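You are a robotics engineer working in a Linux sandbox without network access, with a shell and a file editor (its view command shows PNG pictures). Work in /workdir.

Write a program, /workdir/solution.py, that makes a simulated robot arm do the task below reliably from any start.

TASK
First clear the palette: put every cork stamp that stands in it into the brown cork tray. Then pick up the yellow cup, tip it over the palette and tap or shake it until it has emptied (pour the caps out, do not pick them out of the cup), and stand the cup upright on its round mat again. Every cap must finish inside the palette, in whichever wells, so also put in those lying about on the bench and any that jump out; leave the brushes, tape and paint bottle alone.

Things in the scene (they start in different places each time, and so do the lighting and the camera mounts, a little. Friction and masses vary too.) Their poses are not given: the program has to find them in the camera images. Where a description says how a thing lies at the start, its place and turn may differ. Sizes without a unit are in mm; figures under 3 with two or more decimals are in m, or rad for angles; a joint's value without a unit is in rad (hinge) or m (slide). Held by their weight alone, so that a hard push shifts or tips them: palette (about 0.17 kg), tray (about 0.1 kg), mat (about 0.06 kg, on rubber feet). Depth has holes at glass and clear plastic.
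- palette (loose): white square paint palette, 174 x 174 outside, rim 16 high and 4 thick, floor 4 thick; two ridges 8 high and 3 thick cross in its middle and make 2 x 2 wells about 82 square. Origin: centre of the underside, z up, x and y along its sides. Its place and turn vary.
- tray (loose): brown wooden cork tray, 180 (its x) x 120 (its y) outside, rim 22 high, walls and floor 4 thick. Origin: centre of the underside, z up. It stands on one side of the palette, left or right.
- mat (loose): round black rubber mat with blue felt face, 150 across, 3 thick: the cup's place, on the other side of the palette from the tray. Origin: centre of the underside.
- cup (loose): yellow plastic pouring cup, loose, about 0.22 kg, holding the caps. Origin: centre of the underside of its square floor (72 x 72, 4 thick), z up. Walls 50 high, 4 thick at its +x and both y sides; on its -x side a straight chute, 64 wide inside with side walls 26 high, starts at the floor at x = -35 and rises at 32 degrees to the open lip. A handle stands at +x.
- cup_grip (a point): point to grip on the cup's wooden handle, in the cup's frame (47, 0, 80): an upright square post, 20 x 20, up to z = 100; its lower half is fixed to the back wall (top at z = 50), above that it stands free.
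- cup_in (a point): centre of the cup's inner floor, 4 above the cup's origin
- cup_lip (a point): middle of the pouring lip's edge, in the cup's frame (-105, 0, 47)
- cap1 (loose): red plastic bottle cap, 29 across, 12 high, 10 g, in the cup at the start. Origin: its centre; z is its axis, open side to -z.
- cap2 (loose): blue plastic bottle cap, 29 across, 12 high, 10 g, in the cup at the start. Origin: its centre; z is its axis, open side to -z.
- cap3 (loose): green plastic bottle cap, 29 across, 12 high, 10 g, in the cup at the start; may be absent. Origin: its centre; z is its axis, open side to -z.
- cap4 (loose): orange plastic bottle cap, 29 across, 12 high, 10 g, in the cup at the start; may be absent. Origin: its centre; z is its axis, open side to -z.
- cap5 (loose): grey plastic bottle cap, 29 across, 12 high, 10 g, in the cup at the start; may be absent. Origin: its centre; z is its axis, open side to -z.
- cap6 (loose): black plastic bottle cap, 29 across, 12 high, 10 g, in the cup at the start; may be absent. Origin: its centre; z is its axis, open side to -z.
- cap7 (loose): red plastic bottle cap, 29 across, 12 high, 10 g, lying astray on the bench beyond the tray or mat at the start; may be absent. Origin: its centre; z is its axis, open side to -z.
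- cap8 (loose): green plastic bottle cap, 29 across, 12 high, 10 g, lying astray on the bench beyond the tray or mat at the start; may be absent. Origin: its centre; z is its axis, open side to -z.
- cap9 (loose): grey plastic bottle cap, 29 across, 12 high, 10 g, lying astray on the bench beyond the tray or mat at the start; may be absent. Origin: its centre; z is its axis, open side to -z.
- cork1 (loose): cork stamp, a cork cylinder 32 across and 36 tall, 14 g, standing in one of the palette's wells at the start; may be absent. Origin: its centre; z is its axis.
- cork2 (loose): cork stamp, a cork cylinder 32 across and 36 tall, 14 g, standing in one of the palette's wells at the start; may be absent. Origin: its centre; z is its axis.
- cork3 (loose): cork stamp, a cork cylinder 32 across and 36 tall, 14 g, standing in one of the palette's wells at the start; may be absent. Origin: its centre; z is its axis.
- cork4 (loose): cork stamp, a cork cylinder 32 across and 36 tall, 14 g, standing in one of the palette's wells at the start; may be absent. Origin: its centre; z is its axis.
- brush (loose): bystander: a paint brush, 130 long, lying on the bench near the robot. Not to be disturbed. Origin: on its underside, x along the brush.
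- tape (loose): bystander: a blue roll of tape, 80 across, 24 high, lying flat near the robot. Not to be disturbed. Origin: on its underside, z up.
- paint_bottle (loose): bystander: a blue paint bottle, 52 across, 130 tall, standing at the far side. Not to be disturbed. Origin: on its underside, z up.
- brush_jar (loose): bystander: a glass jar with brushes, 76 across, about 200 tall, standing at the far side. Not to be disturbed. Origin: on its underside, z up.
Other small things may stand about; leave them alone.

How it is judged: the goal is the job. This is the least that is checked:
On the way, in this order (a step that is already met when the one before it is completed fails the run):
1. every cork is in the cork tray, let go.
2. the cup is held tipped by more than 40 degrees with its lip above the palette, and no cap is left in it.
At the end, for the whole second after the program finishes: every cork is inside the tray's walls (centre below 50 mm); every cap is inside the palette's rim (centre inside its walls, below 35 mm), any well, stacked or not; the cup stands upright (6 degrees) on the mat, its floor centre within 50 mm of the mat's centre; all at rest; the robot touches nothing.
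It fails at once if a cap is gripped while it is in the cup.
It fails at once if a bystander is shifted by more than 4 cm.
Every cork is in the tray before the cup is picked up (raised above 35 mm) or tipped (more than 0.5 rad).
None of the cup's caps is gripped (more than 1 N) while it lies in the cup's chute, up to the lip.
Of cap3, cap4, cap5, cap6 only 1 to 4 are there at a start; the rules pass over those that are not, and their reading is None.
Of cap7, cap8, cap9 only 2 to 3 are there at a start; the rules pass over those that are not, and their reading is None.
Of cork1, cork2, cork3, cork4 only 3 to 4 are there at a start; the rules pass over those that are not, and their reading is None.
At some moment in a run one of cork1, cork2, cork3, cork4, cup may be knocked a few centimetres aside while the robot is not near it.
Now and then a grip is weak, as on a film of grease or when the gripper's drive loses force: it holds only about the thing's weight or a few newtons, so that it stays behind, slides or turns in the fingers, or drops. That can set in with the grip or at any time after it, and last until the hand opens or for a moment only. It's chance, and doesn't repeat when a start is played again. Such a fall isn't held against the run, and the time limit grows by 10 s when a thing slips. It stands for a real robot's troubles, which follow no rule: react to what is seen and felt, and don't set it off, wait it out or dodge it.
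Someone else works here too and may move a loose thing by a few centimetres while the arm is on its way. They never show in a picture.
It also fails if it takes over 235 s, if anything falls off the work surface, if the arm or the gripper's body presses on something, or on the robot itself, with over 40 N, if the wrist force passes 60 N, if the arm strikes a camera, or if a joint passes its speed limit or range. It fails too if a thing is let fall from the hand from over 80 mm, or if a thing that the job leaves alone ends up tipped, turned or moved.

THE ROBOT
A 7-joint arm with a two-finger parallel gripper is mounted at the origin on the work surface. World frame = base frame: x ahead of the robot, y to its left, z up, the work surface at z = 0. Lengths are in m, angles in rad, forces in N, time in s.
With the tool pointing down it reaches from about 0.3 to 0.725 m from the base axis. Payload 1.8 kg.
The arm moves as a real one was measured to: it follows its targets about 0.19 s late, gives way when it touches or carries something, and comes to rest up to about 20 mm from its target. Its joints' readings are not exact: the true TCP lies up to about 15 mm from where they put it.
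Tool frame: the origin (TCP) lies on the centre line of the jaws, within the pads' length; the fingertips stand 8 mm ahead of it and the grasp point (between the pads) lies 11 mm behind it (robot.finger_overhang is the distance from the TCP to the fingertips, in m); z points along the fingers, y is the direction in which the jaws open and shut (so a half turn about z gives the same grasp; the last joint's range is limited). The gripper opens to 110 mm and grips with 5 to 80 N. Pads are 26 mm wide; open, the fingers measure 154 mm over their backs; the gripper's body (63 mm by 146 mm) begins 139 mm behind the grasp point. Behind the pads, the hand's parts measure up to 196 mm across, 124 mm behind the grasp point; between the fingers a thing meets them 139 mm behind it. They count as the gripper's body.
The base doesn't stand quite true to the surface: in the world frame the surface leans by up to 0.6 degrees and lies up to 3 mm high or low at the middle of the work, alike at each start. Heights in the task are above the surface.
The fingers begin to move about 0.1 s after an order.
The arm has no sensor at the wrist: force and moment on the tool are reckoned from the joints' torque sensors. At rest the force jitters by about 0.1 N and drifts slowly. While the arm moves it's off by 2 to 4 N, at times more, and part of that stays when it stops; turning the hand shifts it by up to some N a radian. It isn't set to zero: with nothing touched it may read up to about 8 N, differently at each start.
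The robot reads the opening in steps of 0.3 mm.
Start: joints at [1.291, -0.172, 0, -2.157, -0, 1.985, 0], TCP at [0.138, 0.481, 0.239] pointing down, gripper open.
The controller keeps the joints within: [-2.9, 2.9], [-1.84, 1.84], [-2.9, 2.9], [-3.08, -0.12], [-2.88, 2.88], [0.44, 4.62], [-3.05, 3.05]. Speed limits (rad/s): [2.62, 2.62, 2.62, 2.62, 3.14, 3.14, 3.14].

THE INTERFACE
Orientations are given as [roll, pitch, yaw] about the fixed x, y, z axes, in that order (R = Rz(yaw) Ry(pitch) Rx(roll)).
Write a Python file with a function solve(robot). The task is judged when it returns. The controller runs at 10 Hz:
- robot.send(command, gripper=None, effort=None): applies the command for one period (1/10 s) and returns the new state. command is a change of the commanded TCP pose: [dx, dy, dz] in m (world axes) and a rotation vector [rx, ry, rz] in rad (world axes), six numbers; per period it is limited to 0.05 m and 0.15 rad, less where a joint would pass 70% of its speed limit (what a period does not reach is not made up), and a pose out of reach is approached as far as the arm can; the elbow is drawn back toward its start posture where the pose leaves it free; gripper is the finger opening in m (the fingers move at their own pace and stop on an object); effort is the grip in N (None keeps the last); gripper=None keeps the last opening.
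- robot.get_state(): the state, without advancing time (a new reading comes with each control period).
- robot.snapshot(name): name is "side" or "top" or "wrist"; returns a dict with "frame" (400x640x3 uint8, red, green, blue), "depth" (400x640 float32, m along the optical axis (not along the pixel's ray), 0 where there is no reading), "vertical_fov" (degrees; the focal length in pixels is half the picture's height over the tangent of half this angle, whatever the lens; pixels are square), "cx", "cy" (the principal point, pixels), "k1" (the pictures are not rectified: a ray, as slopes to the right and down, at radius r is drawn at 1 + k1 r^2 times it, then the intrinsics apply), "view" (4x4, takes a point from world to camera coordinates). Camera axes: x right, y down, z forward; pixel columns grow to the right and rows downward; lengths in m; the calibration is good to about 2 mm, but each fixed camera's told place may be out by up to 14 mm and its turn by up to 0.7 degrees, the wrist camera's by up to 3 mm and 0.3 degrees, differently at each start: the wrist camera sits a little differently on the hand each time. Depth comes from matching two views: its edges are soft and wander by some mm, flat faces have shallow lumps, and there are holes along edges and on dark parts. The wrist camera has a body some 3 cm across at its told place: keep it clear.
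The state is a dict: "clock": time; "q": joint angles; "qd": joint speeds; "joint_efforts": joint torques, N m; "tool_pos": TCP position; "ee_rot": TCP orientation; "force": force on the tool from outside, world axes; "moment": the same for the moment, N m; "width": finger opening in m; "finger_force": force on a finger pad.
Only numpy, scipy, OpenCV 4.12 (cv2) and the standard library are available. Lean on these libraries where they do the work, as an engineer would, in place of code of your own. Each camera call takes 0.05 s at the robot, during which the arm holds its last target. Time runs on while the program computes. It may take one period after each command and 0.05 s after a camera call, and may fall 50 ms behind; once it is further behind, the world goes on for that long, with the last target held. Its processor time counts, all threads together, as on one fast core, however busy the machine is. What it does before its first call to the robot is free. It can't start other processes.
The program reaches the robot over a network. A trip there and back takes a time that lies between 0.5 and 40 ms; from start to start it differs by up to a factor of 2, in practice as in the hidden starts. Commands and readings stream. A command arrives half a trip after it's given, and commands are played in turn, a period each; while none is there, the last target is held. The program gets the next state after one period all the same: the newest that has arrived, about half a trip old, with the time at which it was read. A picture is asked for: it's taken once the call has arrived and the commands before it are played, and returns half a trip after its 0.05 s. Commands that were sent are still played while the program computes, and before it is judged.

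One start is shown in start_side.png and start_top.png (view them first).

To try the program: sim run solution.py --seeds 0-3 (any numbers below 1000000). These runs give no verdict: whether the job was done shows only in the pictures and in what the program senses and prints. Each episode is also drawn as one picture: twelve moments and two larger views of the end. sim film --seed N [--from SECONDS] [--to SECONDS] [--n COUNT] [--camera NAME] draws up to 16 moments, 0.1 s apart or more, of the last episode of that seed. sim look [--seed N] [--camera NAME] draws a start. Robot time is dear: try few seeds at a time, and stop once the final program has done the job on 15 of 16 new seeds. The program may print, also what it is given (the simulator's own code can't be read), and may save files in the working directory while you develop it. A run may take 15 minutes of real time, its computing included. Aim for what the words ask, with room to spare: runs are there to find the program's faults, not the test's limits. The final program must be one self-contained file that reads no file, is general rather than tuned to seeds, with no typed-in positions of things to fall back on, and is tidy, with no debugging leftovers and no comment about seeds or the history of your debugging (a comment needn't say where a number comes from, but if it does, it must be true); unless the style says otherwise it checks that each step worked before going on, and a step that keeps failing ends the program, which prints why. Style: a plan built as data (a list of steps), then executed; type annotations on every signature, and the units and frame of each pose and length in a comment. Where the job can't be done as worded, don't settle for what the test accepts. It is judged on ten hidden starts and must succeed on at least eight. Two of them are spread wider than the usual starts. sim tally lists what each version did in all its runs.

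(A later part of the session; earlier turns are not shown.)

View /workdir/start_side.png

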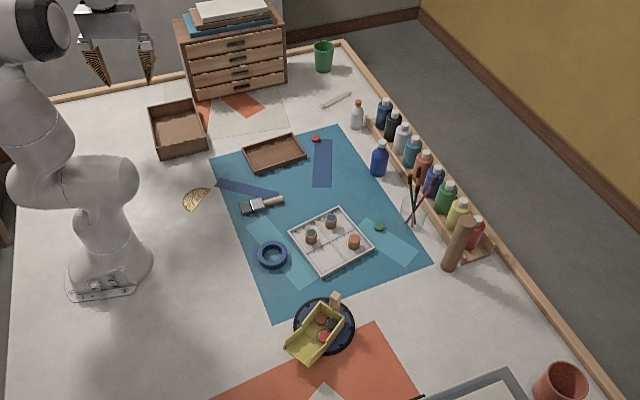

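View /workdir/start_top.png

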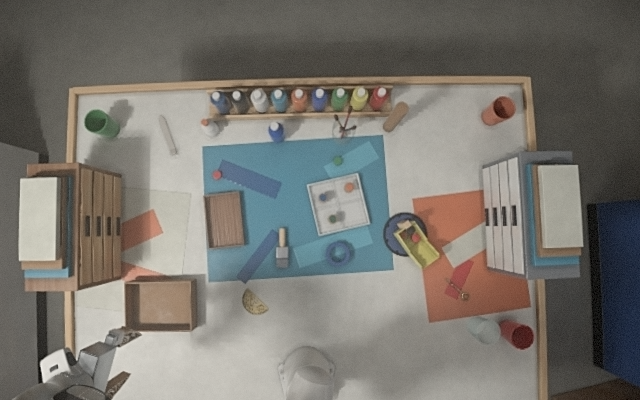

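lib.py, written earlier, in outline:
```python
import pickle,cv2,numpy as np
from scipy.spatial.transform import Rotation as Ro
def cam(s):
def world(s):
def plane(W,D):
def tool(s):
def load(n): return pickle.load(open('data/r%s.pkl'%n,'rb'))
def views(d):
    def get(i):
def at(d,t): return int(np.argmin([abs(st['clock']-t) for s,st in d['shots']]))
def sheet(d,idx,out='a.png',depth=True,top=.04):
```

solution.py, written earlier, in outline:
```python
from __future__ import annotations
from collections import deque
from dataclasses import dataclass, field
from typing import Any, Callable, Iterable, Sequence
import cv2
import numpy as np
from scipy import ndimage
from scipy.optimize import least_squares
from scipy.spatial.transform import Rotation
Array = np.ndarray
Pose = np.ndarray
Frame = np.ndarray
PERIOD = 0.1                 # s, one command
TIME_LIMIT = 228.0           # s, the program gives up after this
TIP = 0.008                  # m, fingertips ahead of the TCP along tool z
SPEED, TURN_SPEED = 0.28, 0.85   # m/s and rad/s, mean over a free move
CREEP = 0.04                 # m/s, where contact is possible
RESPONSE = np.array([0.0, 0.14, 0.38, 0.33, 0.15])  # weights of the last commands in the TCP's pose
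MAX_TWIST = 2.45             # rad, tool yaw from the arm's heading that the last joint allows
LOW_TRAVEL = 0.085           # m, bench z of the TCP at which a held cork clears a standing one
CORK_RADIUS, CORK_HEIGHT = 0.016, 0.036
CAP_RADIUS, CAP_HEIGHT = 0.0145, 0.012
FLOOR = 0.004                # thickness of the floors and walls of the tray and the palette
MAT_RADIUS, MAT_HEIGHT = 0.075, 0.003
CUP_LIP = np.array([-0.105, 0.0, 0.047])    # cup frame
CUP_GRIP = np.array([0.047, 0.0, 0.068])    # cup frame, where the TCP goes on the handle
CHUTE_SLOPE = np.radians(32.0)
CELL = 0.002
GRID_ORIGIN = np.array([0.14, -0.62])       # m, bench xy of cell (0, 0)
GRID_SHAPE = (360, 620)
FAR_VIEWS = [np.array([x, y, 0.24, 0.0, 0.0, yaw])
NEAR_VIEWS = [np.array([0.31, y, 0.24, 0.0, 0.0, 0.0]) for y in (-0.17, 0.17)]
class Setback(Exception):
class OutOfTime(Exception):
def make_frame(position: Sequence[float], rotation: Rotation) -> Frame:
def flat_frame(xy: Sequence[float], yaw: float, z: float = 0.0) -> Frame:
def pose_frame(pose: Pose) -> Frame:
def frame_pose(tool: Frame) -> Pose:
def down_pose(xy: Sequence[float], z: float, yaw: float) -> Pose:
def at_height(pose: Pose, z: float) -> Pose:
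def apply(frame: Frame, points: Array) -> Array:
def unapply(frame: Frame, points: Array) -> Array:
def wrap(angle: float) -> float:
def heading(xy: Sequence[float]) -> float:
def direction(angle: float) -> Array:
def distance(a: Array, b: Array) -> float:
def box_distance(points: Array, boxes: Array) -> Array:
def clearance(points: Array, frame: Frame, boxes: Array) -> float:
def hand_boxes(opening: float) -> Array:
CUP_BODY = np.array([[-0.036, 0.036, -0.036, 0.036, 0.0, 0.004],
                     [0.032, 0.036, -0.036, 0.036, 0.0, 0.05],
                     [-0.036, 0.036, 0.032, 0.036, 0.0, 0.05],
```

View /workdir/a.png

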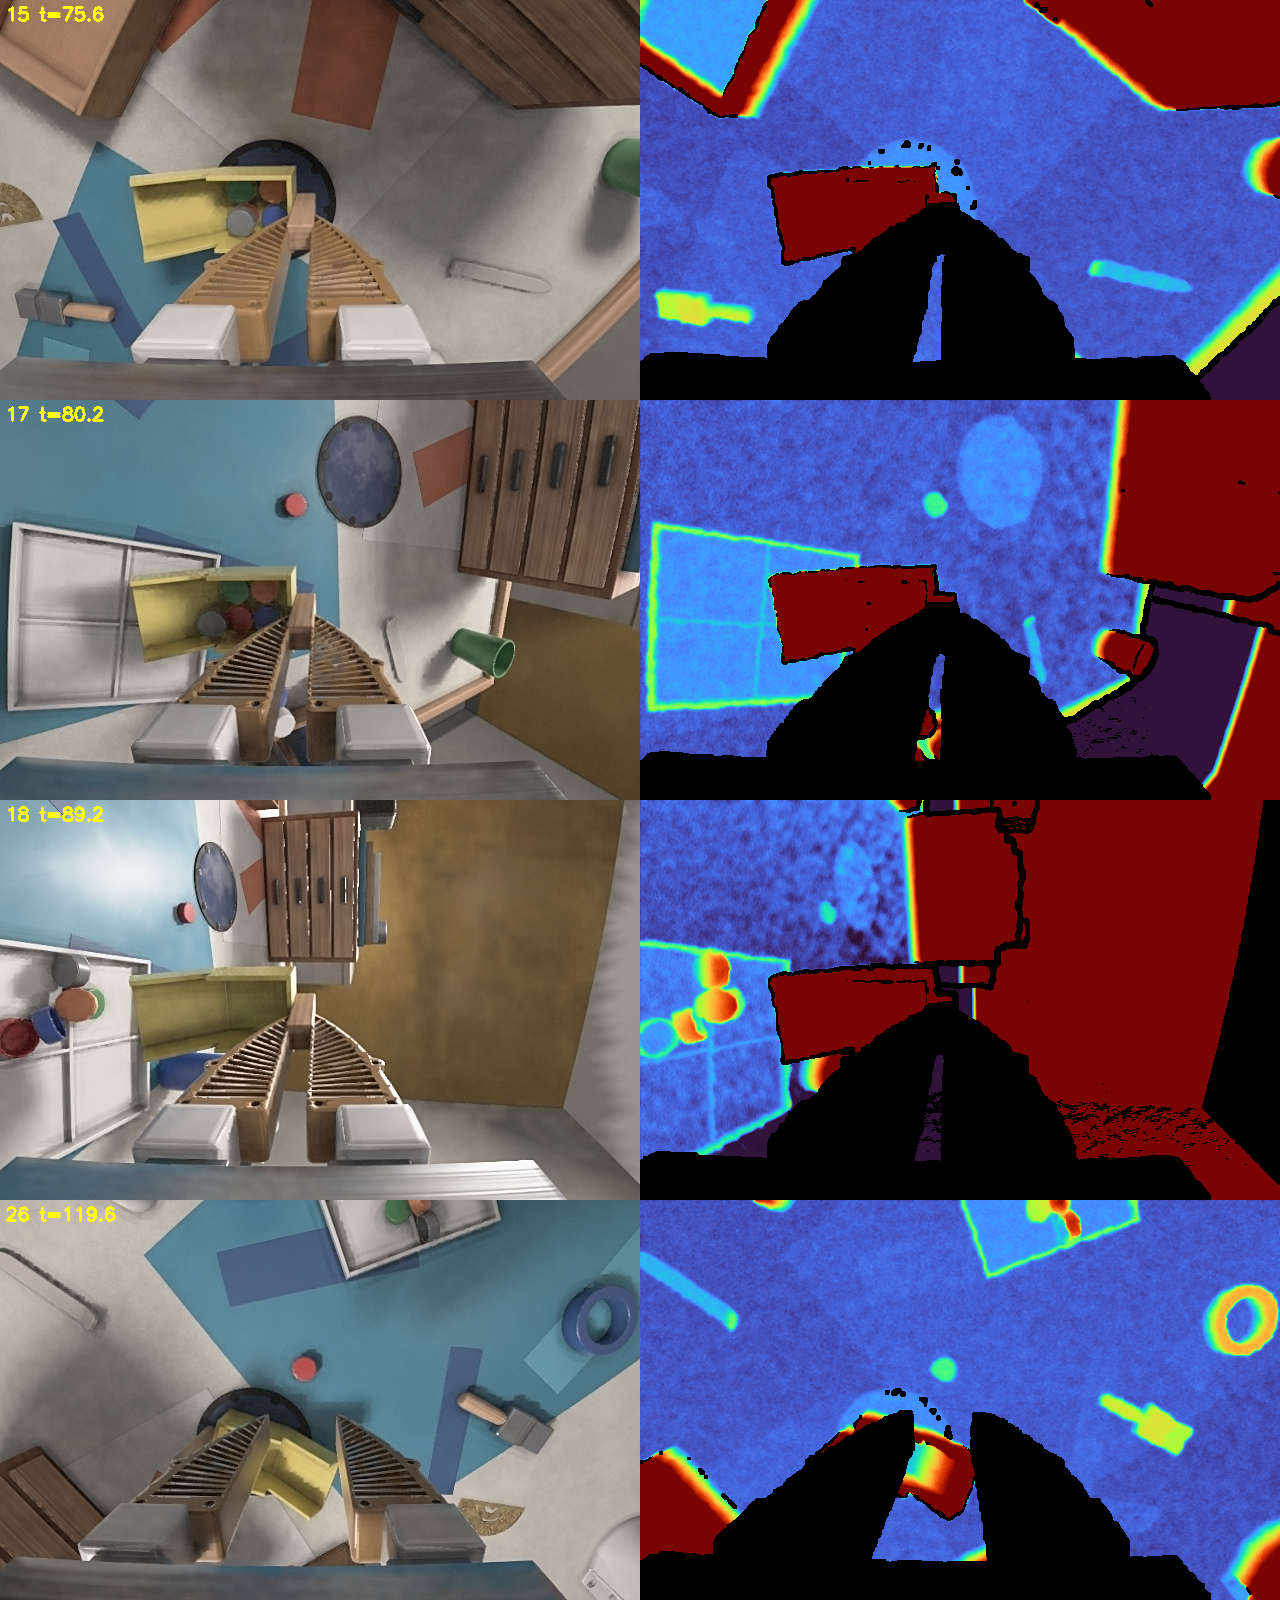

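```bash
cd /workdir; python3 -c "
from lib import *
import solution as S
d=load(22082975)
trace(d,71,100,4)
print([(round(l[2]['clock'],1),l[2]['q'].round(2)) for l in d['log'] if 75<l[2]['clock']<93][::20])
g=views(d)
for i in (14,15,16,17,18,19,20):
    v=g(i);c=v.find_cup()
    if c is not None: print(i,S.frame_pose(v.tool),v.bench_z,(np.linalg.inv(v.tool)@c)[:3,3],'lip',S.apply(c,S.CUP_LIP),S.tilt_of(c),v.cup_has_caps(c),v.find_dish(S.PALETTE),v.find_mat(np.array([.49,.36])))
"; sim film --seed 0 --from 81 --to 89 --n 16 --camera wrist
```

```text
71.1 [0.533 0.4   0.131 0.    2.205] err [-4.6 -5.6 27.2] trim [4. 1. 3.] F [-2.7  1.5 -3.2] w 0.0560 ff 0.0
71.5 [0.533 0.4   0.12  0.    2.205] err [ 1.6 -1.2  0.5] trim [2. 3. 3.] F [-2.6  1.2 -4.4] w 0.0560 ff 0.0
71.9 [0.533 0.4   0.12  0.    2.205] err [ 2.8  2.7 -1.3] trim [1. 2. 4.] F [-2.5  1.2 -4.7] w 0.0560 ff 0.0
72.3 [0.533 0.4   0.12  0.    2.205] err [ 2.   1.2 -0.5] trim [-2.  0.  5.] F [-2.1  1.5 -4.7] w 0.0560 ff 0.0
72.7 [0.533 0.4   0.108 0.    2.205] err [0.  0.1 9.4] trim [-2. -0.  5.] F [-2.5  1.5 -3.9] w 0.0560 ff 0.0
73.1 [0.533 0.4   0.092 0.    2.205] err [-2.8 -2.8 12.6] trim [-1.  1.  5.] F [-2.5  1.7 -4.3] w 0.0560 ff 0.0
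73.5 [0.533 0.4   0.076 0.    2.205] err [-2.1 -1.8 14.6] trim [1. 3. 5.] F [-3.6  0.9 -3.8] w 0.0560 ff 0.0
73.9 [0.533 0.4   0.072 0.    2.205] err [-0.9 -0.7  4.8] trim [2. 4. 5.] F [-3.1  2.1 -4.3] w 0.0560 ff 0.0
74.3 [0.533 0.4   0.072 0.    2.205] err [-0.8 -0.3  4.4] trim [2. 4. 5.] F [-3.6  1.4 -4.2] w 0.0166 ff 60.0
74.7 [0.533 0.4   0.086 0.    2.205] err [ -0.7  -0.2 -10.4] trim [3. 5. 2.] F [-4.3  1.4 -3.3] w 0.0166 ff 60.0
75.1 [0.533 0.4   0.113 0.    2.205] err [  5.2   3.8 -23.1] trim [1. 3. 4.] F [-2.8  2.  -7.7] w 0.0166 ff 60.0
75.5 [0.533 0.4   0.114 0.    2.205] err [ 1.9  1.6 -4.5] trim [-2.  1.  8.] F [-3.2  1.8 -6.6] w 0.0166 ff 60.0
76.0 [0.543 0.383 0.114 0.001 2.294] err [-9.  15.4 -3.8] trim [-2.  1. 11.] F [-4.3  2.3 -6.9] w 0.0166 ff 60.0
76.4 [0.579 0.323 0.115 0.004 2.597] err [-19.5  35.8  -0.5] trim [-3.  1. 12.] F [-3.1  1.7 -6.7] w 0.0166 ff 60.0
76.8 [0.619 0.256 0.116 0.007 2.938] err [-19.6  31.   -0.7] trim [-4.  1. 12.] F [-4.5 -0.1 -7.3] w 0.0166 ff 60.0
77.2 [0.641 0.218 0.116 0.008 3.13 ] err [-13.2  11.8   3.3] trim [-1.  4. 11.] F [-3.6 -2.4 -7.6] w 0.0166 ff 60.0
77.6 [0.642 0.217 0.116 0.008 3.135] err [-4.8  2.1  2.3] trim [2. 5. 7.] F [-4.5 -2.1 -6.4] w 0.0166 ff 60.0
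78.1 [ 0.653  0.216  0.12  -0.04   3.135] err [-12.2   4.   -2.2] trim [5. 3. 7.] F [-5.4 -2.9 -6.9] w 0.0166 ff 60.0
78.5 [ 0.653  0.209  0.129 -0.202  3.134] err [-0.5  1.6 -6.6] trim [ 6. -0.  7.] F [-5.5 -2.3 -6.9] w 0.0166 ff 60.0
78.9 [ 0.653  0.199  0.136 -0.363  3.133] err [ 5.9  8.4 -8. ] trim [1. 4. 9.] F [-4.2 -1.9 -7.2] w 0.0166 ff 60.0
79.3 [ 0.653  0.184  0.142 -0.524  3.132] err [-7.   5.  -0.8] trim [4. 0. 9.] F [-4.6 -3.3 -7.3] w 0.0166 ff 60.0
79.7 [ 0.653  0.184  0.142 -0.524  3.132] err [-1.5 -4.5 -1.6] trim [8. 8. 9.] F [-4.6 -3.4 -6.5] w 0.0166 ff 60.0
80.1 [ 0.653  0.184  0.142 -0.524  3.132] err [-2.1  5.8  2.4] trim [11.  3.  7.] F [-4.5 -2.6 -7.6] w 0.0166 ff 60.0
80.7 [ 0.649  0.171  0.146 -0.621  3.132] err [ 1.9  5.3 -0.6] trim [11.  2.  6.] F [-5.  -2.1 -7.2] w 0.0166 ff 60.0
81.1 [ 0.649  0.16   0.148 -0.719  3.132] err [ 2.3  2.9 -4.6] trim [9. 6. 8.] F [-5.2 -2.5 -7.2] w 0.0166 ff 60.0
81.5 [ 0.649  0.151  0.152 -0.798  3.132] err [ 5.   5.5 -5.4] trim [ 5.  6. 10.] F [-4.9 -1.3 -6.7] w 0.0166 ff 60.0
81.9 [ 0.649  0.145  0.158 -0.86   3.132] err [ 0.6  6.6 -5.1] trim [ 3.  5. 12.] F [-4.2 -1.4 -6.3] w 0.0166 ff 60.0
82.3 [ 0.649  0.139  0.162 -0.921  3.132] err [-0.9  5.6 -4.3] trim [ 4.  3. 13.] F [-4.4 -2.2 -6.7] w 0.0166 ff 60.0
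82.7 [ 0.649  0.132  0.167 -0.982  3.132] err [ 0.7  5.3 -3.6] trim [ 4.  2. 14.] F [-4.9 -1.8 -6.3] w 0.0166 ff 60.0
83.1 [ 0.649  0.125  0.171 -1.043  3.132] err [ 0.8  5.2 -2.8] trim [ 3.  1. 14.] F [-4.5 -1.8 -6.5] w 0.0166 ff 60.0
83.5 [ 0.649  0.118  0.174 -1.105  3.132] err [ 0.7  5.2 -2.5] trim [ 3.  1. 15.] F [-4.7 -1.2 -6.5] w 0.0166 ff 60.0
83.9 [ 0.649  0.111  0.177 -1.166  3.132] err [ 0.7  5.3 -1.9] trim [ 2.  0. 15.] F [-4.9 -1.  -6.4] w 0.0166 ff 60.0
84.3 [ 0.649  0.104  0.179 -1.227  3.132] err [ 0.7  5.4 -1.6] trim [ 1. -0. 15.] F [-4.1 -1.7 -6.7] w 0.0166 ff 60.0
84.7 [ 0.649  0.096  0.181 -1.289  3.132] err [ 0.7  5.6 -1. ] trim [ 1. -1. 15.] F [-5.1 -2.3 -6.9] w 0.0166 ff 60.0
85.1 [ 0.649  0.089  0.182 -1.35   3.133] err [ 0.6  5.6 -0.4] trim [ 0. -2. 15.] F [-4.2 -2.7 -6.6] w 0.0166 ff 60.0
85.5 [ 0.649  0.081  0.185 -1.408  3.133] err [ 1.   6.5 -0.5] trim [-1. -3. 14.] F [-4.3 -1.7 -7.5] w 0.0166 ff 60.0
85.9 [ 0.649  0.085  0.194 -1.431  3.133] err [-0.8 -2.2  4. ] trim [-1. -5. 10.] F [-4.5 -1.6 -7.2] w 0.0166 ff 60.0
86.3 [ 0.649  0.085  0.194 -1.431  3.133] err [-1.5 -7.8  4.1] trim [-1. -5. 10.] F [-3.3 -2.3 -7.6] w 0.0166 ff 60.0
86.7 [ 0.642  0.078  0.194 -1.431  3.133] err [ 4.8 -2.   6.3] trim [-1. -5. 10.] F [-4.2 -2.2 -6.9] w 0.0166 ff 60.0
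87.1 [ 0.642  0.078  0.194 -1.431  3.133] err [4.8 1.1 6.3] trim [-1. -5. 10.] F [-4.9 -1.9 -6.7] w 0.0166 ff 60.0
87.5 [ 0.649  0.078  0.19  -1.431  3.133] err [-1.1  0.7 10.1] trim [-1. -5. 10.] F [-5.2 -1.8 -7.4] w 0.0166 ff 60.0
87.9 [ 0.649  0.078  0.19  -1.431  3.133] err [-1.1  0.7 10.1] trim [-0. -5.  5.] F [-5.3 -2.3 -7.2] w 0.0166 ff 60.0
88.3 [ 0.649  0.078  0.19  -1.431  3.133] err [-1.4  1.6 11. ] trim [ 1. -6. -2.] F [-4.8 -1.8 -7.3] w 0.0166 ff 60.0
88.7 [ 0.649  0.078  0.19  -1.431  3.133] err [-1.6  2.2 11.1] trim [  2.  -8. -11.] F [-5.  -1.6 -7.3] w 0.0166 ff 60.0
89.1 [ 0.649  0.078  0.19  -1.431  3.133] err [-2.   2.5 10.3] trim [  4. -10. -20.] F [-5.1 -1.6 -6.8] w 0.0166 ff 60.0
89.5 [ 0.649  0.09   0.208 -1.281  3.127] err [-2.6 -7.6 -0.1] trim [  5. -12. -28.] F [-4.8 -2.1 -7.6] w 0.0166 ff 60.0
90.0 [ 0.649  0.116  0.216 -1.059  3.128] err [ -2.  -16.9  11.5] trim [  7. -10. -30.] F [-5.5 -2.5 -5.8] w 0.0166 ff 60.0
90.3 [ 0.649  0.148  0.206 -0.825  3.128] err [ -4.3 -10.3  25. ] trim [ 11. -14. -30.] F [-5.1 -2.2 -6. ] w 0.0166 ff 60.0
90.8 [ 0.649  0.175  0.189 -0.591  3.13 ] err [ -2.  -14.7  23.1] trim [ 12. -24. -30.] F [-5.  -2.4 -6.4] w 0.0166 ff 60.0
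91.2 [ 0.649  0.196  0.167 -0.357  3.132] err [ -4.1 -15.3  21. ] trim [ 15. -27. -30.] F [-4.4 -1.6 -5.4] w 0.0166 ff 60.0
91.5 [ 0.649  0.21   0.14  -0.124  3.134] err [ -5.4 -13.   13. ] trim [ 20. -24. -28.] F [-3.8 -3.1 -5.9] w 0.0166 ff 60.0
92.0 [ 0.642  0.225  0.126 -0.007  3.081] err [ 7.8 -7.6  6.2] trim [ 20. -23. -27.] F [-4.9 -1.7 -7.4] w 0.0166 ff 60.0
92.3 [ 0.601  0.289  0.125 -0.007  2.752] err [ 34.3 -48.2   4. ] trim [ 18. -26. -30.] F [-4.  -2.8 -6.3] w 0.0166 ff 60.0
92.8 [ 0.554  0.363  0.124 -0.007  2.37 ] err [ 29.4 -40.9   4.9] trim [ 15. -28. -30.] F [-3.2  1.1 -5.9] w 0.0166 ff 60.0
93.2 [ 0.535  0.393  0.123 -0.007  2.217] err [ 10.6 -16.5   6.2] trim [ 15. -29. -30.] F [-3.2  2.  -6.7] w 0.0166 ff 60.0
93.5 [ 0.535  0.393  0.123 -0.007  2.217] err [  6.9 -13.5   6.5] trim [ 10. -19. -30.] F [-3.1  1.3 -6.6] w 0.0166 ff 60.0
94.0 [ 0.535  0.393  0.123 -0.007  2.217] err [-0.5 -4.8  6.7] trim [  9. -13. -30.] F [-2.7  1.6 -5.8] w 0.0166 ff 60.0
94.3 [ 0.535  0.393  0.123 -0.007  2.217] err [-1.4 -4.3  6.8] trim [ 10. -10. -30.] F [-2.4  1.3 -5.6] w 0.0166 ff 60.0
94.9 [ 0.545  0.394  0.098 -0.001  2.218] err [-9.9 -0.8 22.5] trim [ 12.  -8. -30.] F [-3.1  3.1 -5.2] w 0.0166 ff 60.0
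95.3 [ 0.547  0.394  0.093 -0.     2.218] err [-3.7 -5.1 12.1] trim [ 11.  -4. -30.] F [-3.5  0.7 -6.7] w 0.0166 ff 60.0
95.7 [ 0.547  0.394  0.093 -0.     2.218] err [-2.5  0.1 13.1] trim [ 15.  -4. -30.] F [-2.8  1.8 -6.6] w 0.0166 ff 60.0
96.1 [ 0.547  0.394  0.093 -0.     2.218] err [ 0.4 -0.4 12.6] trim [ 15.  -3. -30.] F [-3.5  1.4 -6.6] w 0.0166 ff 60.0
96.5 [ 0.547  0.394  0.093 -0.     2.218] err [ 0.1  0.8 12.4] trim [ 15.  -4. -30.] F [-3.7  1.2 -6.9] w 0.0166 ff 60.0
96.9 [ 0.547  0.394  0.084 -0.     2.218] err [-0.2 -0.4 18.4] trim [ 15.  -3. -30.] F [-3.4  2.1 -6.5] w 0.0166 ff 60.0
97.3 [ 0.547  0.394  0.075 -0.     2.218] err [ 0.9  0.9 18.4] trim [ 14.  -4. -30.] F [-2.4  0.5 -5.6] w 0.0166 ff 60.0
97.7 [ 0.547  0.394  0.068 -0.     2.218] err [ 2.5  2.1 17.1] trim [ 13.  -5. -30.] F [-2.7  2.  -5.3] w 0.0166 ff 60.0
98.1 [ 0.547  0.394  0.068 -0.     2.218] err [ 1.7  1.5 13.3] trim [ 11.  -6. -30.] F [-2.3  2.3 -6.1] w 0.0166 ff 60.0
98.5 [ 0.547  0.394  0.068 -0.     2.218] err [ 2.2  1.9 13.2] trim [ 11.  -6. -30.] F [-2.1  2.2 -4.1] w 0.0560 ff 0.0
98.9 [ 0.547  0.394  0.128 -0.     2.218] err [  4.7   3.5 -33.3] trim [  9.  -9. -30.] F [-3.1  1.6 -6.1] w 0.0560 ff 0.0
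99.3 [ 0.547  0.394  0.16  -0.     2.218] err [1.3 0.5 9.6] trim [  4. -11. -30.] F [-3.5  0.7 -2.8] w 0.0560 ff 0.0
99.7 [ 0.547  0.394  0.16  -0.     2.218] err [-3.8 -2.7 15.3] trim [  6. -10. -30.] F [-2.9  1.7 -4.5] w 0.0560 ff 0.0
[(75.1, array([ 0.6 ,  0.45,  0.06, -1.71, -0.05,  2.18, -1.52])), (77.2, array([ 0.33,  0.41,  0.03, -1.69, -0.05,  2.11, -2.65])), (79.3, array([-0.58,  0.49,  0.8 , -1.77,  0.07,  2.2 , -3.03])), (81.5, array([-1.07,  0.91,  1.25, -1.82, -0.18,  2.24, -3.03])), (83.5, array([-1.24,  1.38,  1.45, -1.73, -0.37,  2.05, -3.04])), (85.5, array([-1.29,  1.8 ,  1.61, -1.58, -0.49,  1.85, -3.04])), (87.5, array([-1.3 ,  1.81,  1.62, -1.56, -0.46,  1.82, -3.04])), (89.5, array([-1.3 ,  1.81,  1.62, -1.57, -0.45,  1.83, -3.04])), (91.5, array([-0.8 ,  0.69,  1.19, -1.78, -0.46,  2.16, -2.62]))]
14 [0.5246 0.3987 0.1677 0.0116 0.0021 2.1956] 0.010022740464815971 [-0.002  -0.0447  0.1621] lip [0.4076 0.3078 0.0602] 0.07546066135680049 True None [0.508 0.366]
15 [ 0.5337  0.4009  0.1086 -0.008   0.0024  2.2045] 0.010251270241258336 [ 0.0032 -0.117   0.0482] lip [0.531  0.4019 0.0555] 0.4613739350453038 True None [0.508 0.366]
16 [ 0.6398  0.2198  0.1168 -0.0041  0.0124  3.1339] 0.009452463181787336 [ 0.003  -0.0514  0.0715] lip [0.6363 0.0671 0.099 ] 0.06777441339617012 True Dish(shape=Shape(name='palette', half=(0.087, 0.087), rim=0.016, white=True), xy=array([0.6747, 0.057 ]), yaw=np.float64(1.3555683295448528), score=0.5090703368186951) None
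17 [ 0.6509  0.1902  0.1495 -0.529   0.0071  3.1471] 0.0044200401082292095 [ 0.0049 -0.0759  0.0659] lip [0.6539 0.0437 0.0668] 0.3126958469216586 True Dish(shape=Shape(name='palette', half=(0.087, 0.087), rim=0.016, white=True), xy=array([0.6712, 0.0545]), yaw=np.float64(1.348713229918024), score=0.5664799809455872) None
18 [ 0.6465  0.0803  0.2067 -1.4183 -0.0268  3.1305] -0.0026463887304602834 [ 0.0029 -0.0576  0.0701] lip [0.6411 0.0691 0.0493] 1.317672954628179 False None None
19 [0.5336 0.3904 0.1171 0.011  0.0391 2.1992] 0.010176771282051663 [ 0.0035 -0.0521  0.0724] lip [0.4093 0.3004 0.101 ] 0.08663429623925015 False None [0.51  0.368]
20 [ 0.5468  0.3939  0.1744 -0.0017  0.0057  2.2181] 0.010347732426004326 [ 0.0013 -0.0489  0.1672] lip [0.4262 0.2998 0.0555] 0.017550648179536926 False None None
picture: /workdir/pics/part_0_0.png
```

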